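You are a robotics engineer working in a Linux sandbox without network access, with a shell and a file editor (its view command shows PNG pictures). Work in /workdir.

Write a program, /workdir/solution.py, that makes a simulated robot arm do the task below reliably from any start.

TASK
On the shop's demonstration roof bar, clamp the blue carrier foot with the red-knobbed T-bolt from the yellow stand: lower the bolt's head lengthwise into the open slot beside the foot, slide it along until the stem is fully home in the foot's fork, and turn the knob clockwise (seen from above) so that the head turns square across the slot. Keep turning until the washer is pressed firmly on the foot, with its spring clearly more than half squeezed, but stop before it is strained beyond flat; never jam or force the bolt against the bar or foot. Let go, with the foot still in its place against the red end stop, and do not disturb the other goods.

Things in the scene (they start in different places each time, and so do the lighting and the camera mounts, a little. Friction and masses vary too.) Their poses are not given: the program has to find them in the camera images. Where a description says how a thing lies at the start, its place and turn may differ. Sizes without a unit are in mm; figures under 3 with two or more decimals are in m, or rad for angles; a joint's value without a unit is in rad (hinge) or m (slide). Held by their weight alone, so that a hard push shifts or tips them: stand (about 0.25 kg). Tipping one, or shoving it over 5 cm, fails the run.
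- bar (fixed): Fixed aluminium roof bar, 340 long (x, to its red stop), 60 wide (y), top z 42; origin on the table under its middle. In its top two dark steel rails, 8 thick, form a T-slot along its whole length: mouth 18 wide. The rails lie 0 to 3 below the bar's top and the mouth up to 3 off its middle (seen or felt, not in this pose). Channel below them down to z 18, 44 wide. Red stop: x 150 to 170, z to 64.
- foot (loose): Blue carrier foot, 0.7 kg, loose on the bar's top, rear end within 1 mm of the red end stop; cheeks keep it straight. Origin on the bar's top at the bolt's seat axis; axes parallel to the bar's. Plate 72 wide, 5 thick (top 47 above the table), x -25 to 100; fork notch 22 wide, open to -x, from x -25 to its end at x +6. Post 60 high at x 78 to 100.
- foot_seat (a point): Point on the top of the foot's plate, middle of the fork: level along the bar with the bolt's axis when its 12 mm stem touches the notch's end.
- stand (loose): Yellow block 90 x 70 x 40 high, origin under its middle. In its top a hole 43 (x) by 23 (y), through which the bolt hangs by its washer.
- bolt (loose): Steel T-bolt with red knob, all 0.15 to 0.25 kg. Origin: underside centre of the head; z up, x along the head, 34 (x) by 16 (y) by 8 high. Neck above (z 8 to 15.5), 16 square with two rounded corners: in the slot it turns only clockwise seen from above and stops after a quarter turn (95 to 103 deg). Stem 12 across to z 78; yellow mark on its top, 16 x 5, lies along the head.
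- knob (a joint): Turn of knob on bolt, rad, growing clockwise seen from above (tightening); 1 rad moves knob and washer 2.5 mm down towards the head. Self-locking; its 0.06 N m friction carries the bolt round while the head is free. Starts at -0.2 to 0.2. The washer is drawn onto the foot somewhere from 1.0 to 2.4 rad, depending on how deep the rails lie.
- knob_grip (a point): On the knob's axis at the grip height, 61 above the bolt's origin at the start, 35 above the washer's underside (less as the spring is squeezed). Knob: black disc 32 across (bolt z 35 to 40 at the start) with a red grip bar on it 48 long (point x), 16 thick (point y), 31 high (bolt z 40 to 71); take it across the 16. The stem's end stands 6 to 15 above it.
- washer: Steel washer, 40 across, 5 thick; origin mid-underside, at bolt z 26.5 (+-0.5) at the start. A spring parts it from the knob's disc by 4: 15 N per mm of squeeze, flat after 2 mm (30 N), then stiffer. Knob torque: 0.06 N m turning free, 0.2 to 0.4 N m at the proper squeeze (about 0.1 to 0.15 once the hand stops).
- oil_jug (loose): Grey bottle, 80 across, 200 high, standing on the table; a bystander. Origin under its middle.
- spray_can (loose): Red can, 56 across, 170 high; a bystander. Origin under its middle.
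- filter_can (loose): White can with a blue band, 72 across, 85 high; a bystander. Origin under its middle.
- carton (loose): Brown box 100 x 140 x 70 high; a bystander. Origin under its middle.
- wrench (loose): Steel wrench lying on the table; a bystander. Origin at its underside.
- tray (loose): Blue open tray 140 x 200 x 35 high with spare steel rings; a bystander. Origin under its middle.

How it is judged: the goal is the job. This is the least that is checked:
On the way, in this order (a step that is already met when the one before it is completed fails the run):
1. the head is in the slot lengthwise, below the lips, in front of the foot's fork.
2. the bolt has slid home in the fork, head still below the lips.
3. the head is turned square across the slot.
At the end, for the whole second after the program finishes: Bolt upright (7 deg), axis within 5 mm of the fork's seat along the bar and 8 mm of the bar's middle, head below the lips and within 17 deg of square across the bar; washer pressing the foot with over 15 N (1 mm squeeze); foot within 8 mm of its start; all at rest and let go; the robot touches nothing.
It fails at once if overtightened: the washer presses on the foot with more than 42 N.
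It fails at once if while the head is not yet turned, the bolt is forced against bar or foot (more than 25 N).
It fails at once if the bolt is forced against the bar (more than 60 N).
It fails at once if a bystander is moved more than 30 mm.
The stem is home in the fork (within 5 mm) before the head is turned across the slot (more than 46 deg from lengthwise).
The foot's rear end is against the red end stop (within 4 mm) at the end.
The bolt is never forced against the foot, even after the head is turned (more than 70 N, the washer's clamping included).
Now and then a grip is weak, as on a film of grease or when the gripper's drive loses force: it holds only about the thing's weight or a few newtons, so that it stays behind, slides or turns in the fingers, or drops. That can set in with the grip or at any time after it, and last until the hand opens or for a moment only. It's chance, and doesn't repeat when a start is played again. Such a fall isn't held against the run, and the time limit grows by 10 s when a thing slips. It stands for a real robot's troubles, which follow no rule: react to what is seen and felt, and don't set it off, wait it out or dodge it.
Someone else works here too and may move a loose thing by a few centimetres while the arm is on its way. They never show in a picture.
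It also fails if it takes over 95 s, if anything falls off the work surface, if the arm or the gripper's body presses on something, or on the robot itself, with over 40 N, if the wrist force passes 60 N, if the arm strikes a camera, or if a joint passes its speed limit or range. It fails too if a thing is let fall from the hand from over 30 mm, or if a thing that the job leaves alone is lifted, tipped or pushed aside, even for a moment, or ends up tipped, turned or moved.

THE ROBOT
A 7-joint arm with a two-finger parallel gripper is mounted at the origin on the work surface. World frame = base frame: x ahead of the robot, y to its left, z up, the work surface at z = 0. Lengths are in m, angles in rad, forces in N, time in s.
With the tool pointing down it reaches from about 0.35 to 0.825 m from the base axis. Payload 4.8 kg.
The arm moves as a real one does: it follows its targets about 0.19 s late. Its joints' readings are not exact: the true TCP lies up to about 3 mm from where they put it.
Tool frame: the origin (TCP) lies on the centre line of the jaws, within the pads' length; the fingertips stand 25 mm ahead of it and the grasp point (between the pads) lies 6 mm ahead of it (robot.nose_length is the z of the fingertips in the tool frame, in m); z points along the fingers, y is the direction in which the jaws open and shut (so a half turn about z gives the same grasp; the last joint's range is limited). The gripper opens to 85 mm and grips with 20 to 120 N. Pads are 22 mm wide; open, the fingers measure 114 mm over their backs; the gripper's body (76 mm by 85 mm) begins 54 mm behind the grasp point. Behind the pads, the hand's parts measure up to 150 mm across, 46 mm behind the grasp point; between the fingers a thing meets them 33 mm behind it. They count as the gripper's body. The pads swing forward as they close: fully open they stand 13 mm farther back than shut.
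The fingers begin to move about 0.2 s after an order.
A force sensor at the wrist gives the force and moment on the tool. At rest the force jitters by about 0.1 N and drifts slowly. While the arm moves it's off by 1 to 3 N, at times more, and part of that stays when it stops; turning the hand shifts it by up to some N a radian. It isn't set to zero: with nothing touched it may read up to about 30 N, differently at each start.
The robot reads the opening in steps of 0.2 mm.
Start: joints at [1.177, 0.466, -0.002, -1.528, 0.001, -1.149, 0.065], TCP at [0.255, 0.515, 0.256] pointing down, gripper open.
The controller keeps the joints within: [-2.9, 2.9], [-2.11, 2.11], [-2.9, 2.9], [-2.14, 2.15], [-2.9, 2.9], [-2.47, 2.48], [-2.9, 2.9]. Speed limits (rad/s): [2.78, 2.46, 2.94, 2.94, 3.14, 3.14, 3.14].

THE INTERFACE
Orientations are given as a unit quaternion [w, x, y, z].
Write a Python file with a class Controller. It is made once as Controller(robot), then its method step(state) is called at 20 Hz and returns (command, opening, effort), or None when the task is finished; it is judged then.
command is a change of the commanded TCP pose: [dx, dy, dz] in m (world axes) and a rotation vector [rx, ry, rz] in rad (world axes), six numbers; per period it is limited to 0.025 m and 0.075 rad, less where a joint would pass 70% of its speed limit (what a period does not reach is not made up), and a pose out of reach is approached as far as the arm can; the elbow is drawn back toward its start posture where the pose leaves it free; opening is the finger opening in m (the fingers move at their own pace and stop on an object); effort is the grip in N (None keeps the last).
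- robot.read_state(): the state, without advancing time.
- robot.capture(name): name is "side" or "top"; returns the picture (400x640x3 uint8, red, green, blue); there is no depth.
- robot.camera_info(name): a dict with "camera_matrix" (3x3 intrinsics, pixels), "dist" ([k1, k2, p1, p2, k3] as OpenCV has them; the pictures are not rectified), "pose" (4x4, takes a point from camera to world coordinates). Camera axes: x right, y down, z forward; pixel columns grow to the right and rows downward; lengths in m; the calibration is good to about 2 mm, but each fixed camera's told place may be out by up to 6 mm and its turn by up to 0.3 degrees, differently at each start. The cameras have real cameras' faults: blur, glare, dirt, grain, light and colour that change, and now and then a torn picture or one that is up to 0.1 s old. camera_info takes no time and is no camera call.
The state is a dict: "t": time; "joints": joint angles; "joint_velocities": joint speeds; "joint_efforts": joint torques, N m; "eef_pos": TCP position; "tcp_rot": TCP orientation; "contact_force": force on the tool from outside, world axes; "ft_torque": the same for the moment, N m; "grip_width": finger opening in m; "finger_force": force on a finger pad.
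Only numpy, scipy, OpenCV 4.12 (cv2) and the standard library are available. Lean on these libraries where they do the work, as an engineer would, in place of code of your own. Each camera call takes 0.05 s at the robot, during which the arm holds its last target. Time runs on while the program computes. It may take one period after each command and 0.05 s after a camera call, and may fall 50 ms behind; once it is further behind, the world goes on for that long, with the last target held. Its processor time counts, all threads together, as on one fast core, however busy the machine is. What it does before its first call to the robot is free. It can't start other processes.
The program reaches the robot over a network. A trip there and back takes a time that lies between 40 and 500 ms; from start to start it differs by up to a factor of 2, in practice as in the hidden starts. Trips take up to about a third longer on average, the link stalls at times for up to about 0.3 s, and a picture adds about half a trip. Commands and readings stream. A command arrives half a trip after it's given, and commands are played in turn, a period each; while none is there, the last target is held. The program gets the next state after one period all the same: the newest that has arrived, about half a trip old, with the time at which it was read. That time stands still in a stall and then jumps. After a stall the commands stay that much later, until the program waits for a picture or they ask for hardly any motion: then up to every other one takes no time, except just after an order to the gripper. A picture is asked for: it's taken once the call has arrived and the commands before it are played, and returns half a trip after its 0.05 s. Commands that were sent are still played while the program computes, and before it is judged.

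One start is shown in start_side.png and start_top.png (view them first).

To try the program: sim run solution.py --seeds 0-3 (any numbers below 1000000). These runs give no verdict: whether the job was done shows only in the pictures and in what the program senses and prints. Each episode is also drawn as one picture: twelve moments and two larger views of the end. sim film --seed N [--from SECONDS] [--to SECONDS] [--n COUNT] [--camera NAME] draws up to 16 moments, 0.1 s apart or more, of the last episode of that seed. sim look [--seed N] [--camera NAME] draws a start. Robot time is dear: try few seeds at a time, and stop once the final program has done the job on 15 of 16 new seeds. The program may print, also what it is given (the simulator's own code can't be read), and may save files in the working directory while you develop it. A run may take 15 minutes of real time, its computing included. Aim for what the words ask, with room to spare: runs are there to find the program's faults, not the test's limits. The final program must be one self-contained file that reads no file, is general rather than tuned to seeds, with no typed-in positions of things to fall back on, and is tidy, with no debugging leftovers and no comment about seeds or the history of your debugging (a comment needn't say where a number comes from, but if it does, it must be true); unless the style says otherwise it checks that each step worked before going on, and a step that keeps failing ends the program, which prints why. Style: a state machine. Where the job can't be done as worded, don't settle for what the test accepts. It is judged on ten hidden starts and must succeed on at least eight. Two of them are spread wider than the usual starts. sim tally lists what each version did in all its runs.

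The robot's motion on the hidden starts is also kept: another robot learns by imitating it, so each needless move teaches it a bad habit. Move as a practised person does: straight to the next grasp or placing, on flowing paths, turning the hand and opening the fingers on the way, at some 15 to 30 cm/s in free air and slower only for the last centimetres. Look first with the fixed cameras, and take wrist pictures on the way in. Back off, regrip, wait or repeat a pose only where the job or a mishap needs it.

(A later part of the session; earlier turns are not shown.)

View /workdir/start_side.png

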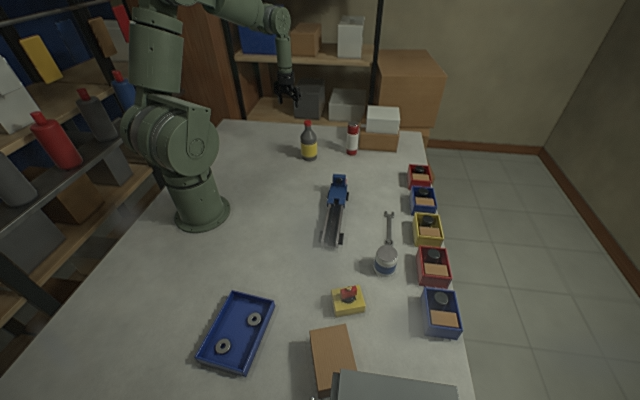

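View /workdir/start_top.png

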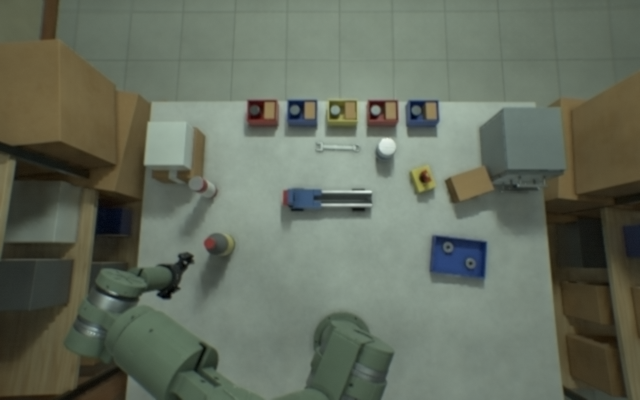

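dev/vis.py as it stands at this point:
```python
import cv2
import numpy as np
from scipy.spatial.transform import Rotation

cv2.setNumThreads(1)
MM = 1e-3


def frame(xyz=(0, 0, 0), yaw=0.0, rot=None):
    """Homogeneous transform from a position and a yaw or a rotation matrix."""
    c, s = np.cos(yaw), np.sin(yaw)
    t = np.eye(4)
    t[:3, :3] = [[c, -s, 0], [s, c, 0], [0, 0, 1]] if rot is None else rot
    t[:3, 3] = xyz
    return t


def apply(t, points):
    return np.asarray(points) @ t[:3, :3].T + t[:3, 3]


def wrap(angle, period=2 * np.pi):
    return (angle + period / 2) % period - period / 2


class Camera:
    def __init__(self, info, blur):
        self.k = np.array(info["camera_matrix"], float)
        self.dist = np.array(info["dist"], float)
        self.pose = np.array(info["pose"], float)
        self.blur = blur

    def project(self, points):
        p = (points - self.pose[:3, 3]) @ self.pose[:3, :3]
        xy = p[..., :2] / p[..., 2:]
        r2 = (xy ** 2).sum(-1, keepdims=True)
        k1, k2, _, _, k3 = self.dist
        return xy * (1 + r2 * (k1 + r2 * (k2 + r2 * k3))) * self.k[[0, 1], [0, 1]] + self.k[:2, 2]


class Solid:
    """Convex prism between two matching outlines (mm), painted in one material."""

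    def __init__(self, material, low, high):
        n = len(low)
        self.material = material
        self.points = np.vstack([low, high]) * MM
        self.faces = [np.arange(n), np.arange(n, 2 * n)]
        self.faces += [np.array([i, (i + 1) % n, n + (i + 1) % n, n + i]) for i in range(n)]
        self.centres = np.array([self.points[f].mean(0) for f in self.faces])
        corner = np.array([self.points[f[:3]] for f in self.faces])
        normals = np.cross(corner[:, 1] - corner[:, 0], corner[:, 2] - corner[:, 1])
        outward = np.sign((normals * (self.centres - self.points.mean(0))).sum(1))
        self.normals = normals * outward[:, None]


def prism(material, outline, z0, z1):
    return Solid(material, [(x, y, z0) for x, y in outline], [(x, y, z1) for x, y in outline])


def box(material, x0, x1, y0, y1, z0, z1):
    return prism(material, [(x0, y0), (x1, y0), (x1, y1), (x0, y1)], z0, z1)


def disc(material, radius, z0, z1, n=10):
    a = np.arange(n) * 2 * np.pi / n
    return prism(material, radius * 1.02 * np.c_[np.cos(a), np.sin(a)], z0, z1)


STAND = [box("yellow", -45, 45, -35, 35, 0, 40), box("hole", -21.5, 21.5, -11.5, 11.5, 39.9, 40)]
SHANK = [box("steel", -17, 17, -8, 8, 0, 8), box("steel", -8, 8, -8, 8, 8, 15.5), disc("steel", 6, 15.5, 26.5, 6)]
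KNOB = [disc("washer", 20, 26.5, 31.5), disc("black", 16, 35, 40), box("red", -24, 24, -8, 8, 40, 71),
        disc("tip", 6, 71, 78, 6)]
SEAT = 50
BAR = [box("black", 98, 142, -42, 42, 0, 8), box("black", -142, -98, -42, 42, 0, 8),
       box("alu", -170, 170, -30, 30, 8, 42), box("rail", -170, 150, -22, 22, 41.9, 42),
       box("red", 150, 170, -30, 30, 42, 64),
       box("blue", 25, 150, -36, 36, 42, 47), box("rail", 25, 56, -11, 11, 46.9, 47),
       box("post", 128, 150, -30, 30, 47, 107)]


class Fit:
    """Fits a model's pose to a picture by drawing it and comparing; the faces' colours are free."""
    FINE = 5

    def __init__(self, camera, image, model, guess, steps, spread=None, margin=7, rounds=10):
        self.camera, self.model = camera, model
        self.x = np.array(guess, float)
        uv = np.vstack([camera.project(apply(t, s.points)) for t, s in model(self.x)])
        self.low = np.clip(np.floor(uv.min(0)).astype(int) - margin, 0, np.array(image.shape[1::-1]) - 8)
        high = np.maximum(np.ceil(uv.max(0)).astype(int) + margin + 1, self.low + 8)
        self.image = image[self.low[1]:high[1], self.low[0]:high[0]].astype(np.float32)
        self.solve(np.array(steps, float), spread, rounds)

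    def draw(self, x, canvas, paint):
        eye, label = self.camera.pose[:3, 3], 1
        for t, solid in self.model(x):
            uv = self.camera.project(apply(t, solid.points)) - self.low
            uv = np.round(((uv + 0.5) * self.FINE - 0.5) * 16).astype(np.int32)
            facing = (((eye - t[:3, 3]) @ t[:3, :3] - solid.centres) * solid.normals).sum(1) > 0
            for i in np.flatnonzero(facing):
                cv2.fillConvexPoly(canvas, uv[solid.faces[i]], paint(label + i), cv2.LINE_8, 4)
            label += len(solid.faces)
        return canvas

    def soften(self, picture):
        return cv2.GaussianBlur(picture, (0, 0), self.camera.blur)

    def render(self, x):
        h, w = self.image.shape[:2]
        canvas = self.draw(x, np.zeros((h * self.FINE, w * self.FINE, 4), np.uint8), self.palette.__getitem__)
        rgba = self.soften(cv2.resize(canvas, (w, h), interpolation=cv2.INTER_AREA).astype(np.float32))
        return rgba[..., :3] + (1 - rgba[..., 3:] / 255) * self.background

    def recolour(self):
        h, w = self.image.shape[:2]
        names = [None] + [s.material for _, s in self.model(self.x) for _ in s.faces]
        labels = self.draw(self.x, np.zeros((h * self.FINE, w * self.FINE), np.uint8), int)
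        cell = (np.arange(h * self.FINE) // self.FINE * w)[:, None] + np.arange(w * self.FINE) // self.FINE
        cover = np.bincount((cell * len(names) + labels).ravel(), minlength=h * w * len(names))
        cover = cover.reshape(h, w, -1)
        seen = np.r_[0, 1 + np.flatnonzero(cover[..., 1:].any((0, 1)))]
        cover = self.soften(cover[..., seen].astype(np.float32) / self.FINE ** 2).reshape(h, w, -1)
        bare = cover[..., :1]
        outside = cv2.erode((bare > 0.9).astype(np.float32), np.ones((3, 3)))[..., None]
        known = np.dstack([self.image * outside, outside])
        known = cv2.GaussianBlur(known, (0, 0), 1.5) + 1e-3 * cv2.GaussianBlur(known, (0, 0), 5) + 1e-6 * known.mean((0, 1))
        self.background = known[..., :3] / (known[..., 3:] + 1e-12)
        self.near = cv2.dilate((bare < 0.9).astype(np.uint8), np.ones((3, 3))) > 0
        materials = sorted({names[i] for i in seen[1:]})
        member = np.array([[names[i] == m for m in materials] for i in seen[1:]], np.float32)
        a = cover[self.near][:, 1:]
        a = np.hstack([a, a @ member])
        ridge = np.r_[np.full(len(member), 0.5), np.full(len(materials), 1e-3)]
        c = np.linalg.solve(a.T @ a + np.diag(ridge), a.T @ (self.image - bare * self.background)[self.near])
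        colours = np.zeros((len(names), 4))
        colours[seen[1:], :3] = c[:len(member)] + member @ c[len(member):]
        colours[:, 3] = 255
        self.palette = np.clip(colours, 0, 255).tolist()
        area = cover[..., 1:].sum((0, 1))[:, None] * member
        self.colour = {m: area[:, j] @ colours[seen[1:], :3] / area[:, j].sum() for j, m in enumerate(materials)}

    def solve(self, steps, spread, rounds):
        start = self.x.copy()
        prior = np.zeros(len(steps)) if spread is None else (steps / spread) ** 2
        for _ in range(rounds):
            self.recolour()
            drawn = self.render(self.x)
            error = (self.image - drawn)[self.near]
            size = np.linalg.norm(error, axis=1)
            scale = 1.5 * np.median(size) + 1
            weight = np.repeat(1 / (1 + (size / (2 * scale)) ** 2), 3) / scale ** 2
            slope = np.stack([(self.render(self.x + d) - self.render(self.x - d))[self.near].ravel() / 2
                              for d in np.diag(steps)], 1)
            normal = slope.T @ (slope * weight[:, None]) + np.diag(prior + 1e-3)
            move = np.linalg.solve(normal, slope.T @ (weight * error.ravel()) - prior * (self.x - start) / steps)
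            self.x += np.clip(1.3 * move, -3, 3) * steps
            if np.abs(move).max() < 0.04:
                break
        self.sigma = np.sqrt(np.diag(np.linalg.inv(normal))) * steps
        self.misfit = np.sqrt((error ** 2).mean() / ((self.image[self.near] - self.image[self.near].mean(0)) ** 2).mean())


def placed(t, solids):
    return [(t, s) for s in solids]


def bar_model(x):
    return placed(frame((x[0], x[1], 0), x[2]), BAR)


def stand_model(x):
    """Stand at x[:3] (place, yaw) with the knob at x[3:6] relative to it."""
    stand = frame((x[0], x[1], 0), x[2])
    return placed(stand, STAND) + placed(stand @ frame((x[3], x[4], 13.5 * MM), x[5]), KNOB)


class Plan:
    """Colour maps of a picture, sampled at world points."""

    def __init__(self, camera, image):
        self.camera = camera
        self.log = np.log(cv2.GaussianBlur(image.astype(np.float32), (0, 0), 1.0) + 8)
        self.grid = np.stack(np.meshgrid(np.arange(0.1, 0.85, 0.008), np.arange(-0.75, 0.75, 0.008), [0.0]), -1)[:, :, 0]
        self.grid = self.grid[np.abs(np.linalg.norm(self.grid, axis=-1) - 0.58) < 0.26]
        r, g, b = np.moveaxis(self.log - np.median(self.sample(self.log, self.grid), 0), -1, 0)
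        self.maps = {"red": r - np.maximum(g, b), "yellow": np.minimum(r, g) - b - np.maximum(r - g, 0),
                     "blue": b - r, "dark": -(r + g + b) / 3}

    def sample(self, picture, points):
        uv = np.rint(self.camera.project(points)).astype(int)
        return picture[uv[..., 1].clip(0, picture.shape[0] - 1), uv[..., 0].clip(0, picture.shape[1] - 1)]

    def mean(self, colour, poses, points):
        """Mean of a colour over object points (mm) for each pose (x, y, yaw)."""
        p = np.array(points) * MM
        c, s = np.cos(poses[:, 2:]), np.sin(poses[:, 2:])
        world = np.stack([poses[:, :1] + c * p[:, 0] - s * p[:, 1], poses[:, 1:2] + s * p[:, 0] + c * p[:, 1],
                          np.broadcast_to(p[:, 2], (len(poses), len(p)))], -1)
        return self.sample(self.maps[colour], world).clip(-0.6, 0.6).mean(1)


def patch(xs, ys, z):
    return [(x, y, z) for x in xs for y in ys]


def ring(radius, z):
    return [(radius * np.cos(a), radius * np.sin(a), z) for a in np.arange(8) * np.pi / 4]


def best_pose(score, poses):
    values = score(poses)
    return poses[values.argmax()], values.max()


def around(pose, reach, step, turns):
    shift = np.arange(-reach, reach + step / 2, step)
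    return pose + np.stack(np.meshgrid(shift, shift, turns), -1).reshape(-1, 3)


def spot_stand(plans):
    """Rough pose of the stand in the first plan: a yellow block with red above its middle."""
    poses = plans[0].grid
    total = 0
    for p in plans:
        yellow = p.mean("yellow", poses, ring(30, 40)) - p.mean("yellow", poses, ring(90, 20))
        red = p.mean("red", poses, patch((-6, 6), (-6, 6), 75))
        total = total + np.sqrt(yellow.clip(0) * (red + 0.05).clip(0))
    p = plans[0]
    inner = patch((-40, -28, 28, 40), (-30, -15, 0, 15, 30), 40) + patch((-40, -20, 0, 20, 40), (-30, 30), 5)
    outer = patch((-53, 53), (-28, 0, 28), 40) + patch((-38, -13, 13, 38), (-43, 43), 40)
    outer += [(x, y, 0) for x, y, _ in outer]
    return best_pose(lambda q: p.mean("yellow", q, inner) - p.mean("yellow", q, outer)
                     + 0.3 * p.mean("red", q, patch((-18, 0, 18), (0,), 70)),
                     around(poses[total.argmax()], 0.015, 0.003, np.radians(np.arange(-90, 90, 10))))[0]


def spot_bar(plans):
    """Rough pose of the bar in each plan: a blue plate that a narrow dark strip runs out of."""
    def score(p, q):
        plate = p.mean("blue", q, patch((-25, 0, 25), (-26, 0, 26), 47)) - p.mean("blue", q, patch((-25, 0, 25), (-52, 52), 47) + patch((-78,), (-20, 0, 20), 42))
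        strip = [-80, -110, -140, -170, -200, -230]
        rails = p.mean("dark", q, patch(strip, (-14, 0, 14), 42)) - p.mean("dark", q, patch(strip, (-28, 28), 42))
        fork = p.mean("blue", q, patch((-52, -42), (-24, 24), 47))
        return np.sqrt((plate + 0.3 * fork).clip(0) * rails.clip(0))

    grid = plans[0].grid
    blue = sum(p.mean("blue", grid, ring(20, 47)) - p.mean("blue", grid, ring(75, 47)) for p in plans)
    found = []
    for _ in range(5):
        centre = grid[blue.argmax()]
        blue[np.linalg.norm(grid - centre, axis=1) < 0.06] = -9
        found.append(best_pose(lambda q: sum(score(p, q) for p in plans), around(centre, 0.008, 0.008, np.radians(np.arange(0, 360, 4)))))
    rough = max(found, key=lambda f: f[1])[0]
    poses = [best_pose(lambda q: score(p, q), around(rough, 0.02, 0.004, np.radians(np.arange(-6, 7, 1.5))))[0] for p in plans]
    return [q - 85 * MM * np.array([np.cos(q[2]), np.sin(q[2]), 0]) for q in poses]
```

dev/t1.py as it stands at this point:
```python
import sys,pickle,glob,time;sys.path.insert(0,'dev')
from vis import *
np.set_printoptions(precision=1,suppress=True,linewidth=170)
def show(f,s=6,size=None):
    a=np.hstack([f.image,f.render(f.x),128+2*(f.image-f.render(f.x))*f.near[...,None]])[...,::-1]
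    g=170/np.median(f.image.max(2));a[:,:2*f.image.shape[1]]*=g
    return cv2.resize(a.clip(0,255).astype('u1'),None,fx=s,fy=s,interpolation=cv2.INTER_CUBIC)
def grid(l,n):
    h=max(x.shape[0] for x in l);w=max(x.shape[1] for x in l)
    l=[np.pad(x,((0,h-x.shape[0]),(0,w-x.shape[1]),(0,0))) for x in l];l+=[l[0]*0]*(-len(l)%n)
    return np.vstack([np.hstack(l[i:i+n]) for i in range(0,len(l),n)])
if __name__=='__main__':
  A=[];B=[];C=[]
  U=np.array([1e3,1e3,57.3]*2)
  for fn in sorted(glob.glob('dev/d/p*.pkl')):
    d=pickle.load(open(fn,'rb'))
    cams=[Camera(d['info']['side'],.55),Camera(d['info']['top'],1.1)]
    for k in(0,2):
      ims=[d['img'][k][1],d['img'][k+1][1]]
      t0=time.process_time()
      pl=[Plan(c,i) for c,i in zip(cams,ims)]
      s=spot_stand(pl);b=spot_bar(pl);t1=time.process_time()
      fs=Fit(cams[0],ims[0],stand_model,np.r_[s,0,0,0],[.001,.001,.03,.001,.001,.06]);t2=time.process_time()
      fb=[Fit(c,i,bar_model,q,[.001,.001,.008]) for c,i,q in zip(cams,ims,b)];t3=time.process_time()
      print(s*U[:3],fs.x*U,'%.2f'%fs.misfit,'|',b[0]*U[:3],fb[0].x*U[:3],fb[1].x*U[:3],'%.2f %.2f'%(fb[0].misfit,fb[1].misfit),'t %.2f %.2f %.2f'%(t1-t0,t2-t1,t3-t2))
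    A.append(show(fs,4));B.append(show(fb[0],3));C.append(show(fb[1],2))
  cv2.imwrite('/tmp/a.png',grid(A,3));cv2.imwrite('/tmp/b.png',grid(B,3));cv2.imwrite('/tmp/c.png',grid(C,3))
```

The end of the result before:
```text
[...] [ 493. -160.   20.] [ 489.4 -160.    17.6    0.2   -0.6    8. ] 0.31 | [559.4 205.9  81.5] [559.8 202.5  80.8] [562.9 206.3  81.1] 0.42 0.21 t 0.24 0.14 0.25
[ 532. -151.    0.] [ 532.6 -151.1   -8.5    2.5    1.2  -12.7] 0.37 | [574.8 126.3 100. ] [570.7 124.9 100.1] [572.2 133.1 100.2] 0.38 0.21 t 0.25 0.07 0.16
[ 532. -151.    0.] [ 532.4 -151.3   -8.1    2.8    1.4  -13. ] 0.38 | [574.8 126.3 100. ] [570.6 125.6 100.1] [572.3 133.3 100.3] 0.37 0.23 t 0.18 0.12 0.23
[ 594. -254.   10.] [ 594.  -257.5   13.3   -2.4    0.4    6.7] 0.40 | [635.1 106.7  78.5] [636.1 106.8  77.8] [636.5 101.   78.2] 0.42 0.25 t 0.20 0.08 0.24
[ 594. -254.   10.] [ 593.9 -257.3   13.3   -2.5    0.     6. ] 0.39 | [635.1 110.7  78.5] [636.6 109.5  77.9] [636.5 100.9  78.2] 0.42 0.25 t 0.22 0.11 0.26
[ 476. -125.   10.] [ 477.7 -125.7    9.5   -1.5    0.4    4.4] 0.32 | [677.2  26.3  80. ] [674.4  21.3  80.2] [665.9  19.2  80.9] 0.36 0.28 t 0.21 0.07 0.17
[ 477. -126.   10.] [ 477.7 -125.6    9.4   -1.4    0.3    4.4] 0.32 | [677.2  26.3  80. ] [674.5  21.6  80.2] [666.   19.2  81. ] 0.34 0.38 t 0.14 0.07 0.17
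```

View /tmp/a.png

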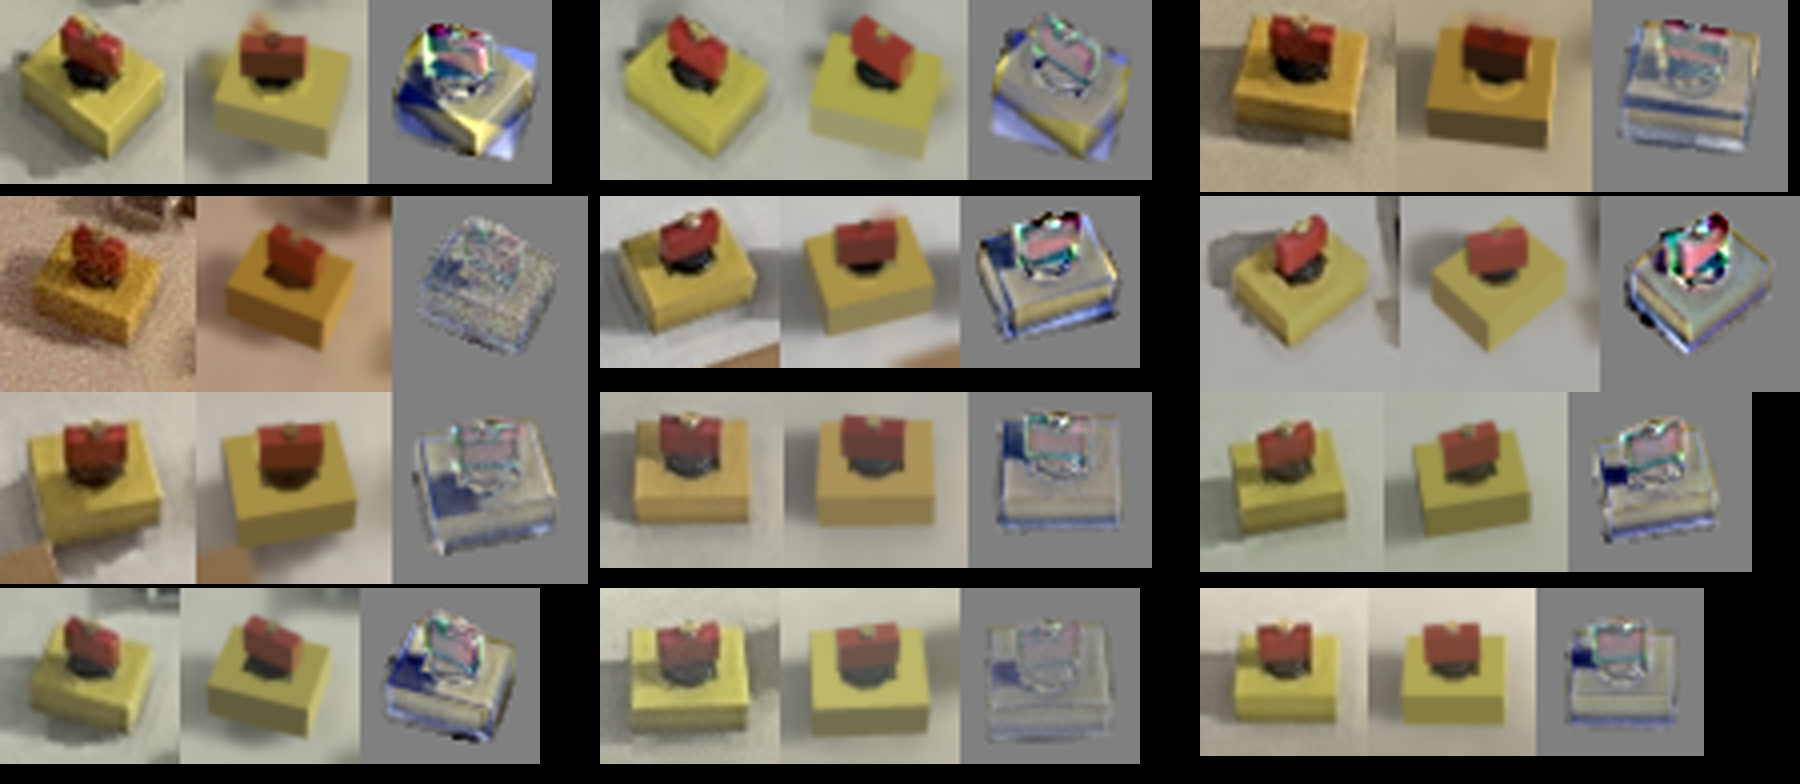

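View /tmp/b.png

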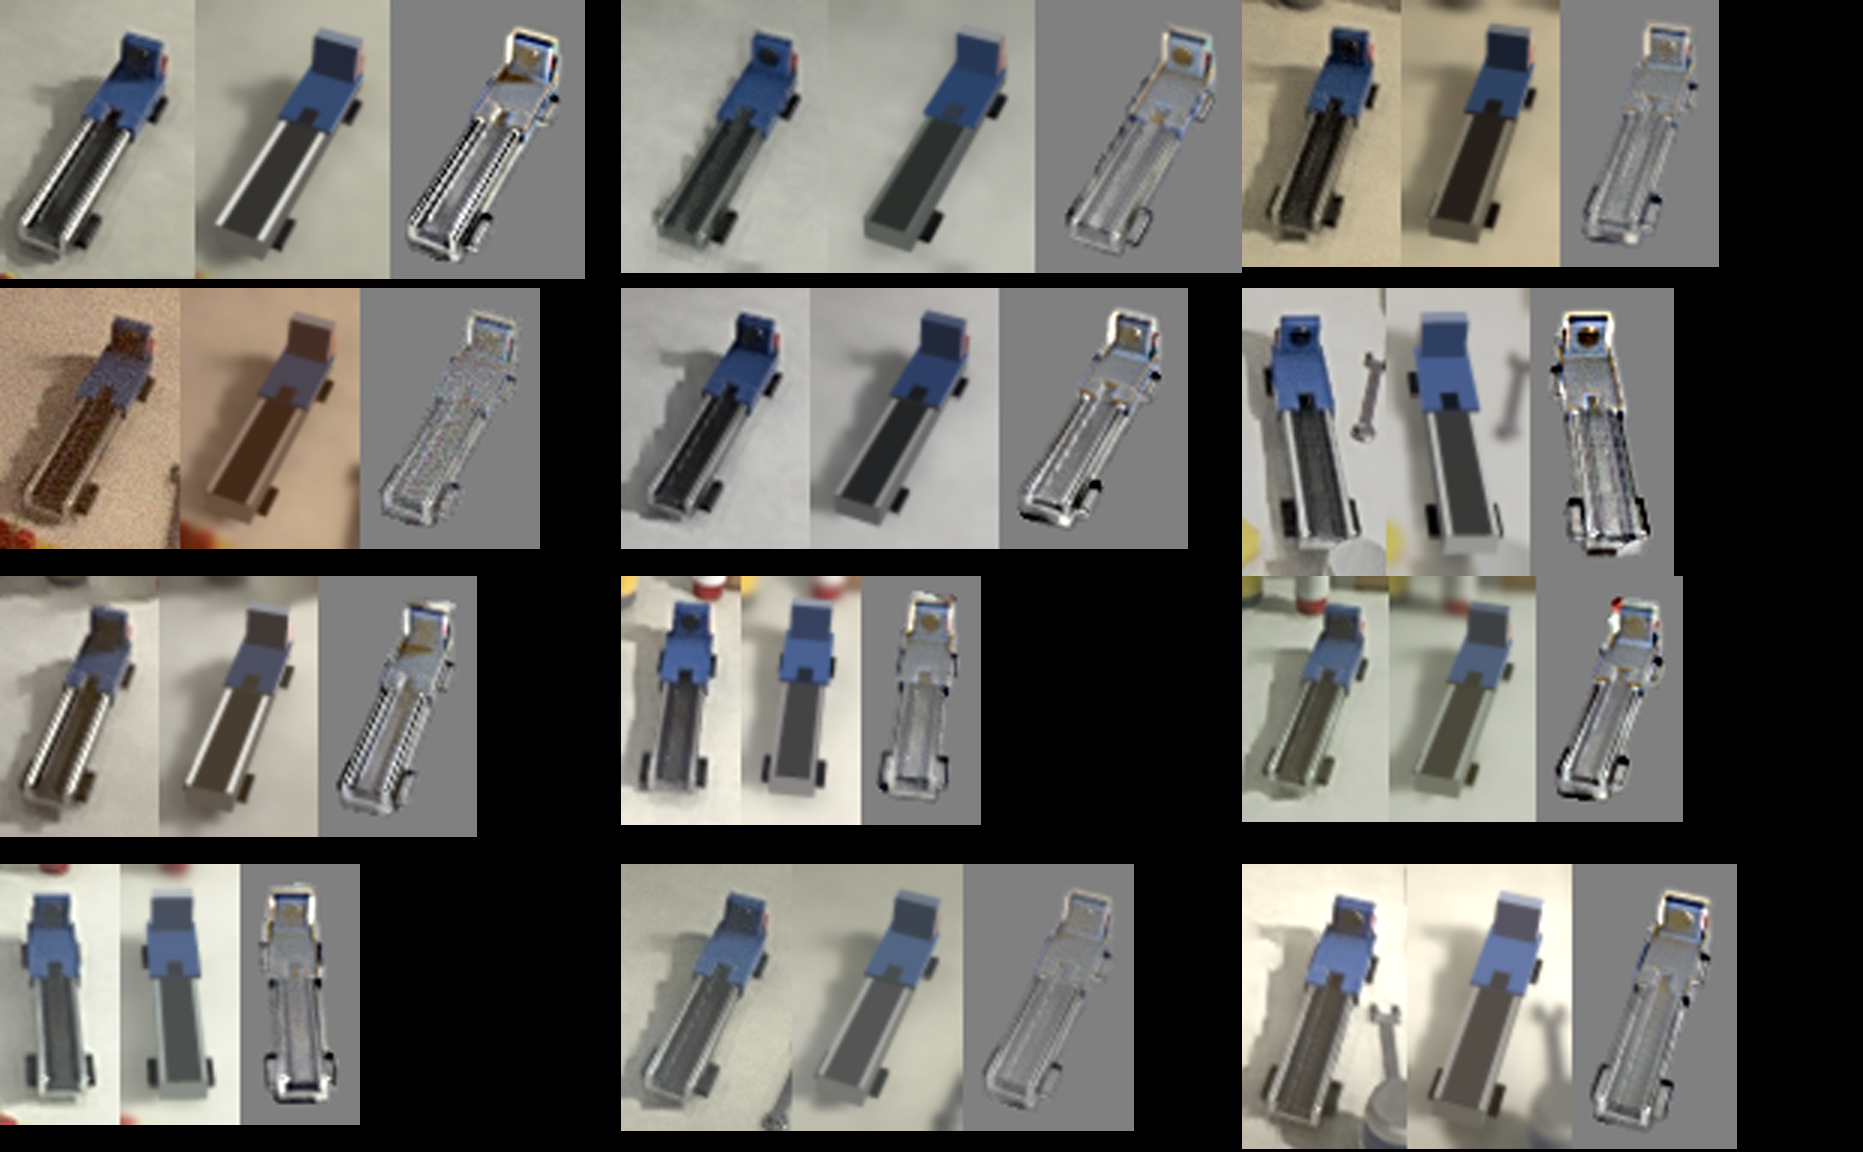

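```bash
cd /workdir; python3 - <<'E'
s=open('dev/vis.py').read()
a=s.index('    p = plans[0]\n    inner');b=s.index('def spot_bar')
s=s[:a]+'''    p, rough = plans[0], poses[total.argmax()]
    low = np.rint(p.camera.project(rough + (0, 0, 0.03))).astype(int).clip(32) - 32
    window = np.s_[low[1]:low[1] + 64, low[0]:low[0] + 64]
    colour = np.maximum(p.maps["yellow"], p.maps["red"])[window]
    mask = np.clip(colour / np.percentile(colour, 93) - 0.45, -0.3, 0.3).astype(np.float32)
    found = []
    for yaw in np.radians(np.arange(-90, 90, 7.5)):
        shape = np.zeros(mask.shape, np.float32)
        for t, solid in stand_model([rough[0], rough[1], yaw, 0, 0, 0]):
            outline = cv2.convexHull(np.rint(16 * (p.camera.project(apply(t, solid.points)) - low)).astype(np.int32))
            cv2.fillConvexPoly(shape, outline, 1, cv2.LINE_8, 4)
        _, score, _, shift = cv2.minMaxLoc(cv2.matchTemplate(mask, shape[7:-7, 7:-7], cv2.TM_CCORR))
        found.append((score, yaw, np.array(shift) - 7))
    _, yaw, shift = max(found, key=lambda f: f[0])
    middle = rough + (0, 0, 0.03)
    return np.r_[p.camera.lift(p.camera.project(middle) + shift, middle[2])[:2], yaw]


'''+s[b:]
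s=s.replace('''

class Solid:''','''
    def lift(self, pixel, z):
        """The world point at height z that is seen at a pixel."""
        ray = self.pose[:3, :3] @ np.r_[cv2.undistortPoints(np.float64([[pixel]]), self.k, self.dist).ravel(), 1]
        return self.pose[:3, 3] + ray * (z - self.pose[2, 3]) / ray[2]


class Solid:''')
s=s.replace("margin=7, rounds=10):\n        self.camera, self.model = camera, model","margin=7, rounds=10, shade=1.0):\n        self.camera, self.model, self.shade = camera, model, shade")
s=s.replace('''            error = (self.image - drawn)[self.near]
            size = np.linalg.norm(error, axis=1)
            scale = 1.5 * np.median(size) + 1
            weight = np.repeat(1 / (1 + (size / (2 * scale)) ** 2), 3) / scale ** 2
            slope = np.stack([(self.render(self.x + d) - self.render(self.x - d))[self.near].ravel() / 2
''','''            tone = (drawn + self.image)[self.near] + 1
            tone /= np.linalg.norm(tone, axis=1, keepdims=True)

            def compare(a, b):
                """Difference of two pictures, with mere shading (shadows) counting less than colour."""
                d = (a - b)[self.near]
                return d - (1 - self.shade) * tone * (d * tone).sum(1, keepdims=True)

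            error = compare(self.image, drawn)
            size = np.linalg.norm(error, axis=1)
            scale = 1.5 * np.median(size) + 1
            weight = np.repeat(1 / np.hypot(1, size / (2 * scale)), 3) / scale ** 2
            slope = np.stack([compare(self.render(self.x + d), self.render(self.x - d)).ravel() / 2
''')
s=s.replace("np.sqrt((error ** 2).mean() / (","np.sqrt(((self.image - drawn)[self.near] ** 2).mean() / (")
s=s.replace("FINE = 5","FINE = 6")
open('dev/vis.py','w').write(s)
E
sed -i 's/\[.001,.001,.03,.001,.001,.06\])/[.001,.001,.03,.001,.001,.06],shade=.2)/' dev/t1.py; export OMP_NUM_THREADS=1; python3 dev/t1.py | cut -c1-70
cat > dev/t2.py <<'E'
import sys,pickle,glob,time;sys.path.insert(0,'dev')
from t1 import *
def mk(x):
    pw,ph,fx0,fx1,fw,fh,ck,sw,bz=x[3:]
    return placed(frame((x[0],x[1],0),x[2]),[box("black", fx0, fx1, -fw, fw, 0, fh), box("black", -fx1, -fx0, -fw, fw, 0, fh),
       box("alu", -170, 170, -30, 30, bz, 42), box("rail", -170, 150, -22, 22, 41.9, 42),
       box("red", 150, 170, -sw, sw, 42, 64),
       box("blue", 25, 150, -36, 36, ck, 47),box("alu",24,25,-30,30,41.9,42),box("rail",20,25,-22,22,41.9,42), box("rail", 25, 56, -11, 11, 46.9, 47),
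       box("post", 128, 150, -pw, pw, 47, ph)])
R=[]
for fn in sorted(glob.glob('dev/d/p*.pkl')):
    d=pickle.load(open(fn,'rb'))
    cams=[Camera(d['info']['side'],.5),Camera(d['info']['top'],1.1)]
    ims=[d['img'][k][1] for k in(0,1)]
    b=spot_bar([Plan(c,i) for c,i in zip(cams,ims)])
    r=[]
    for c,i,q in zip(cams,ims,b):
        f=Fit(c,i,bar_model,q,[.001,.001,.008])
        f=Fit(c,i,mk,np.r_[f.x,26,103,98,142,42,8,38,30,8],[.001,.001,.008]+[1.5]*9,rounds=20);r.append(f.x[3:])
    print(*r);R.append(r)
print(np.median(R,0))
E
python3 dev/t2.py
```

View /tmp/a.png

```text
[ 528.4 -252.9  -30. ] [ 526.7 -252.   -30.7    2.2   -0.1    9. ] 0.3
[ 528.4 -252.9  -30. ] [ 526.7 -251.8  -30.7    2.2   -0.2    9.1] 0.3
[ 623.7 -221.2  -37.5] [ 623.7 -222.6  -34.5    1.1   -0.8   -0.2] 0.3
[ 623.7 -221.2  -37.5] [ 623.7 -222.7  -34.5    1.1   -0.8   -0.6] 0.3
[ 542.  -262.7    0. ] [ 541.8 -265.9   -2.2    1.3   -0.7   -2.5] 0.3
[ 542.  -262.7    0. ] [ 541.8 -266.    -2.2    1.4   -0.8   -2.5] 0.3
[ 555.3 -161.7  -15. ] [ 554.9 -161.1  -15.1    2.5   -1.6   -5.5] 0.4
[ 555.6 -161.   -15. ] [ 554.9 -161.   -15.5    2.8   -1.5   -5. ] 0.4
[ 614.5 -197.7   30. ] [ 611.2 -199.4   30.9    0.5   -1.6    4.3] 0.3
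[ 614.5 -197.7   30. ] [ 611.2 -199.3   31.     0.6   -1.7    4.3] 0.3
[ 578. -157.   45.] [ 577.7 -159.4   47.6   -1.6    0.4   -0.1] 0.37 |
[ 578. -157.   45.] [ 577.6 -159.3   47.4   -1.8    0.     0.8] 0.38 |
[ 575.  -285.4   22.5] [ 572.3 -285.7   23.1    0.1   -0.4   -7.3] 0.3
[ 575.  -285.4   22.5] [ 572.2 -285.8   23.1    0.2   -0.4   -7.4] 0.3
[ 524.8 -249.6    7.5] [ 524.5 -250.2   11.2   -0.9   -1.8   -4. ] 0.3
[ 524.8 -249.6    7.5] [ 524.5 -250.4   11.3   -1.    -1.6   -3.7] 0.3
[ 489.6 -156.7   15. ] [ 489.2 -158.2   18.3    0.6   -2.     9.6] 0.3
[ 489.6 -156.7   15. ] [ 489.2 -158.3   18.3    0.8   -1.9    9. ] 0.3
[ 532.7 -146.4   -7.5] [ 534.2 -148.6   -9.6    0.7   -1.1  -10.1] 0.3
[ 532.7 -146.4   -7.5] [ 534.2 -148.6   -9.6    0.7   -1.1   -9.5] 0.3
[ 594.2 -252.8   15. ] [ 593.9 -256.1   13.1   -1.9   -0.6    7.9] 0.4
[ 594.2 -252.8   15. ] [ 593.9 -255.9   13.2   -2.    -0.9    7.6] 0.3
[ 477.6 -124.4    7.5] [ 477.4 -123.7    8.9   -0.3   -0.7    2.5] 0.3
[ 478.6 -124.2    7.5] [ 477.4 -123.7    8.9   -0.3   -0.7    2.7] 0.3
[ 25.6 101.7  99.2 140.   41.1  20.3  40.4  30.9  20.4] [ 31.5  82.4  92.  149.7  45.7   4.   45.6  30.9  22.8]
[ 24.9  97.1  97.7 141.1  44.2  13.6  33.3  32.2  12.8] [ 29.4  82.   93.5 149.9  45.6   1.3  40.7  26.4   3.3]
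[ 24.8 103.3  88.3 144.5  43.6  15.8  38.5  27.9   7.8] [ 31.8  76.7  94.9 148.2  43.3  -9.1  16.8  28.3 -40.7]
[ 25.5 102.1 100.8 138.4  43.3  21.3  34.5  28.   20.6] [ 29.4  84.6  93.4 147.   43.4  11.1  38.5  27.8   8.6]
[ 24.1 106.1  90.3 145.9  43.1  16.7  38.5  28.2   9.8] [ 30.8  77.7  95.8 147.4  44.    6.1  33.3  27.8  -9.8]
[ 24.6 101.2  97.3 141.5  42.3  17.1  39.3  28.2  19.6] [ 33.3  75.1  93.3 148.4  44.8   7.9  42.7  26.8  24.1]
[ 25.6 100.2  99.9 139.8  43.2  20.6  39.5  27.7  20.8] [ 27.5  91.6  94.7 150.1  44.4   1.7  48.3  27.7 -12.6]
[ 25.7 113.3 100.6 137.3  43.8  20.3  33.5  27.6  17.2] [ 31.8  73.8  94.9 147.8  44.5   3.1  36.8  27.7  11.4]
[ 24.9 105.5  89.5 147.5  43.5  15.6  36.3  28.    3.1] [ 29.4  81.6  92.7 150.3  42.8  10.3  35.6  28.4  -2.7]
[ 25.8  98.2  96.5 139.1  43.   15.6  35.4  27.3  -0.1] [ 31.   74.8  94.2 148.6  44.6   0.8  40.6  28.   -1. ]
[ 26.  103.9 101.  138.3  43.5  23.5  36.   28.6  -0.8] [ 31.1  78.7  93.5 149.7  43.8   7.2  42.6  27.7   4. ]
[ 26.1 102.2  99.3 140.   44.1  19.1  30.6  28.4  16.6] [ 30.1  81.1  93.1 167.   45.8   8.3  45.5  28.5  23.4]
[[ 25.5 102.2  98.4 140.   43.4  18.1  36.1  28.1  14.7]
 [ 30.9  79.9  93.5 149.1  44.5   5.   40.7  27.8   3.6]]
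```

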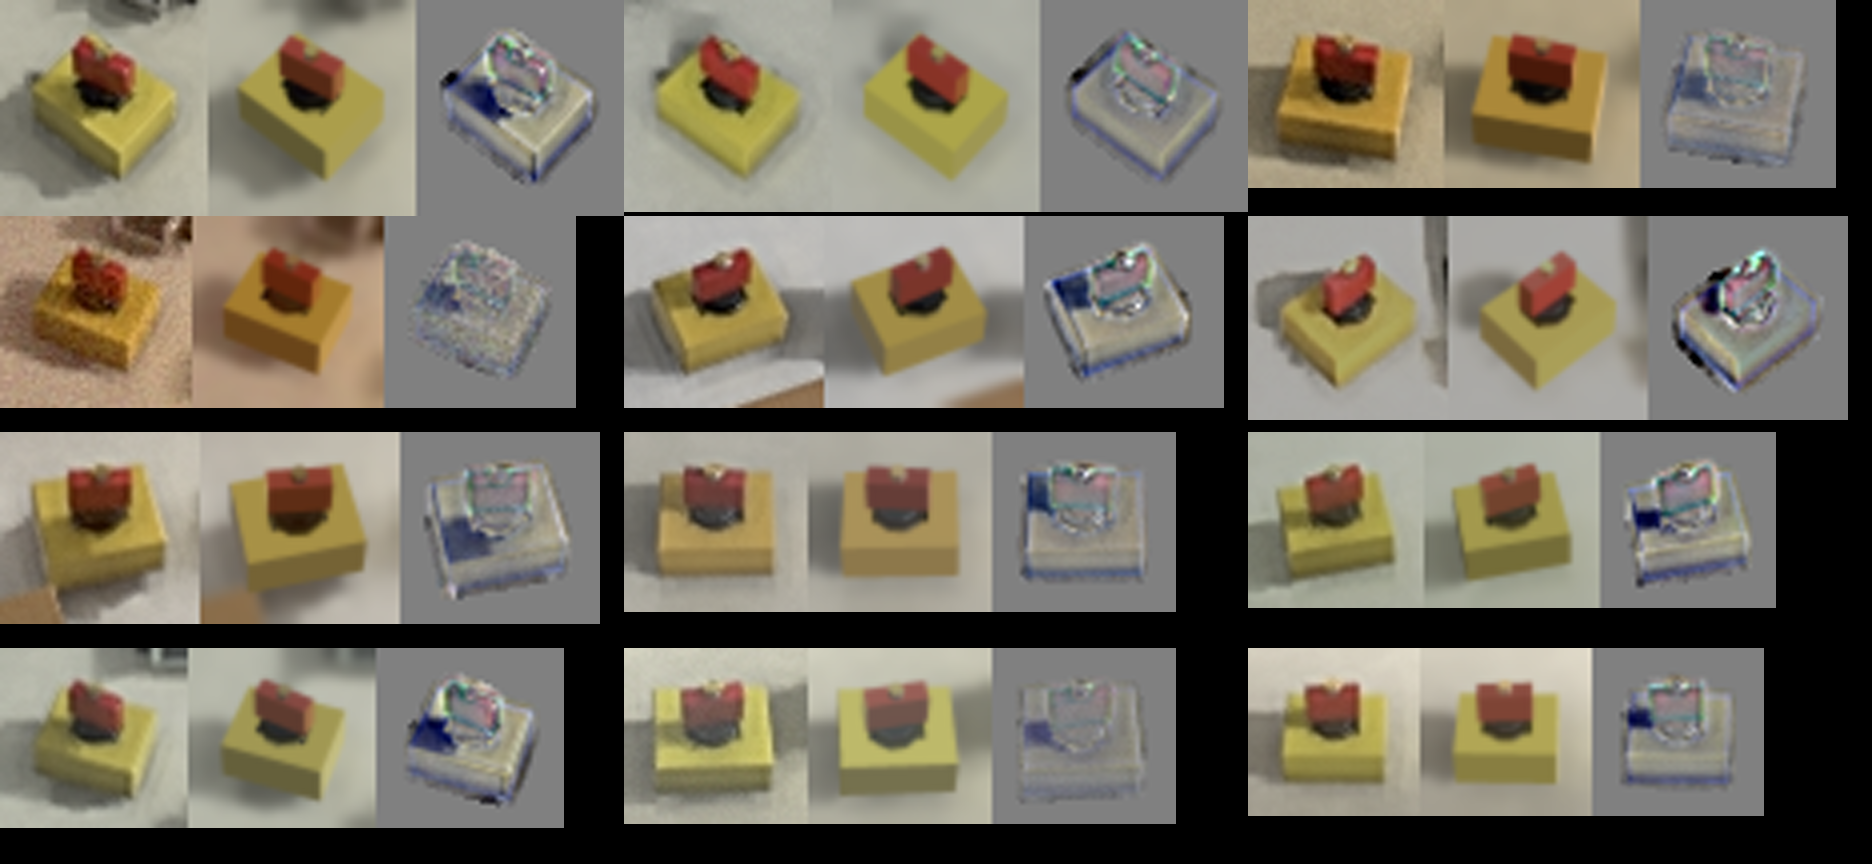

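```bash
cd /workdir; python3 - <<'E'
s=open('dev/vis.py').read()
a=s.index('BAR = [');b=s.index('class Fit')
s=s[:a]+'''BAR = [box("black", 96, 144, -44, 44, 0, 12), box("black", -144, -96, -44, 44, 0, 12),
       box("alu", -170, 170, -30, 30, 12, 42), box("red", 150, 170, -28, 28, 42, 64),
       box("blue", 25, 150, -36, 36, 37, 47), box("alu", 0, 25, -30, 30, 41.9, 42),
       box("rail", -170, 25, -22, 22, 41.9, 42), box("rail", 25, 56, -11, 11, 42, 47),
       box("post", 128, 150, -25, 25, 47, 102)]


'''+s[b:]
open('dev/vis.py','w').write(s)
E
cat > dev/e1_body.py <<'E'
import pickle,time
def down(yaw): return Rotation.from_euler('z',yaw)*Rotation.from_euler('x',np.pi)
class Controller:
    def __init__(s, robot):
        s.r=robot; s.log=[]; s.pics=[]
        s.info={c:robot.camera_info(c) for c in('side','top')}
        s.g=s.run(); s.open=0.085; s.eff=60; s.p=None; s.tag=''
    def step(s, st):
        s.st=st
        if s.p is None: s.p=st['eef_pos'].copy(); s.R=Rotation.from_quat(st['tcp_rot'],scalar_first=True)
        p,R=s.p.copy(),s.R
        try: next(s.g)
        except StopIteration:
            pickle.dump(dict(info=s.info,log=s.log,pics=s.pics,est=s.est),open('dev/d/e%d.pkl'%time.time_ns(),'wb')); return None
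        s.log.append(dict(st,cp=s.p.copy(),cR=s.R.as_quat(scalar_first=True),tag=s.tag))
        return np.r_[s.p-p,(s.R*R.inv()).as_rotvec()],s.open,s.eff
    def move(s,p,R,T,via=None):
        p0,R0=s.p.copy(),s.R; p=np.array(p); w=(R*R0.inv()).as_rotvec(); n=int(T*20)
        for i in range(1,n+1):
            u=i/n;u=u*u*(3-2*u)
            s.p=p0+(p-p0)*u if via is None else (1-u)**2*p0+2*u*(1-u)*via+u*u*p
            s.R=Rotation.from_rotvec(w*u)*R0; yield
    def wait(s,T):
        for i in range(int(T*20)): yield
    def pic(s):
        yield from s.wait(.5)
        s.pics.append((s.r.capture('side'),s.r.capture('top'),s.r.read_state(),s.tag))
    def run(s):
        cams=[Camera(s.info['side'],.5),Camera(s.info['top'],1.1)]
        ims=[s.r.capture('side'),s.r.capture('top')];s.pics.append((*ims,s.st,'start'))
        pl=[Plan(c,i) for c,i in zip(cams,ims)]
        q=spot_stand(pl);b=spot_bar(pl)
        fs=[Fit(c,i,stand_model,np.r_[q,0,0,0],[.001,.001,.03,.001,.001,.06],shade=.2).x for c,i in zip(cams,ims)]
        fb=[Fit(c,i,bar_model,q,[.001,.001,.008]).x for c,i,q in zip(cams,ims,b)]
        s.est=(fs,fb);print(fs,fb)
        b=np.mean(fb,0);k=(fs[0][:2]+fs[1][:2])/2;yaw=fs[0][2]+fs[0][5]
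        s.open=.05;s.tag='go'
        yield from s.move([*k,.135],down(yaw),3.5,np.r_[k*.8+s.p[:2]*.2,.3])
        for a in(0,.5,1.,1.57,0):
            s.tag='yaw'
            yield from s.move([*k,.135],down(yaw+a),1.6 if a==0 else .7);yield from s.pic()
        s.tag='desc'
        yield from s.move([*k,.0805],down(yaw),1);yield from s.pic()
        s.open=0;s.tag='close';yield from s.wait(1);yield from s.pic()
        s.tag='lift';yield from s.move([*k,.135],down(yaw),1);yield from s.pic()
        B=frame((*b[:2],0),b[2]);s.tag='carry'
        yield from s.move(apply(B,[-.01,0,.135]),down(b[2]),2);yield from s.pic()
        yield from s.move(apply(B,[-.01,.0,.119]),down(b[2]+1.),1);yield from s.pic()
        f0=s.st['contact_force'];s.tag='press'
        while (s.st['contact_force']-f0)[2]<5 and s.p[2]>.1:
            s.p=s.p-[0,0,.0002];yield
        s.tag='hold';yield from s.wait(1.5)
        s.tag='drag';yield from s.move(s.p+B[:3,1]*.003,s.R,1.5)
        s.tag='up';yield from s.move(s.p+[0,0,.004],s.R,1.5)
        yield from s.move(s.p+[0,0,.01],down(b[2]),1);yield from s.pic()
E
cat dev/vis.py dev/e1_body.py > dev/e1.py; sim run dev/e1.py --seeds 4,8
```

```text
seed 4: ran (33.77 s, 0.5 s of it while the program computed)
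  peaks (forces smoothed over 0.04 s; joint_speed as a share of its limit): {'wrist_N': 15.0, 'joint_speed': 0.4}
  printed:
    [array([ 0.55485051, -0.1611002 , -0.26241703,  0.00269006, -0.0015041 ,
           -0.0939263 ]), array([ 0.54987276, -0.15739514, -0.23849178,  0.00085086,  0.00071603,
           -0.20537704])] [array([0.62320687, 0.09652442, 1.32575654]), array([0.62135331, 0.10006704, 1.32002317])]
seed 8: ran (36.18 s, 0.59 s of it while the program computed)
  peaks (forces smoothed over 0.04 s; joint_speed as a share of its limit): {'wrist_N': 33.61, 'joint_speed': 0.41}
  printed:
    [array([ 0.53417117, -0.1485211 , -0.16902905,  0.00068651, -0.00116718,
           -0.17101356]), array([ 0.53485148, -0.14311396, -0.15767337, -0.0011982 , -0.00186028,
           -0.05139579])] [array([0.57094672, 0.12152638, 1.74396949]), array([0.57255673, 0.13300685, 1.7465315 ])]
seed 4 drawn, picture: /workdir/pics/film_14_4.png
seed 8 drawn, picture: /workdir/pics/film_14_8.png
2 run
```

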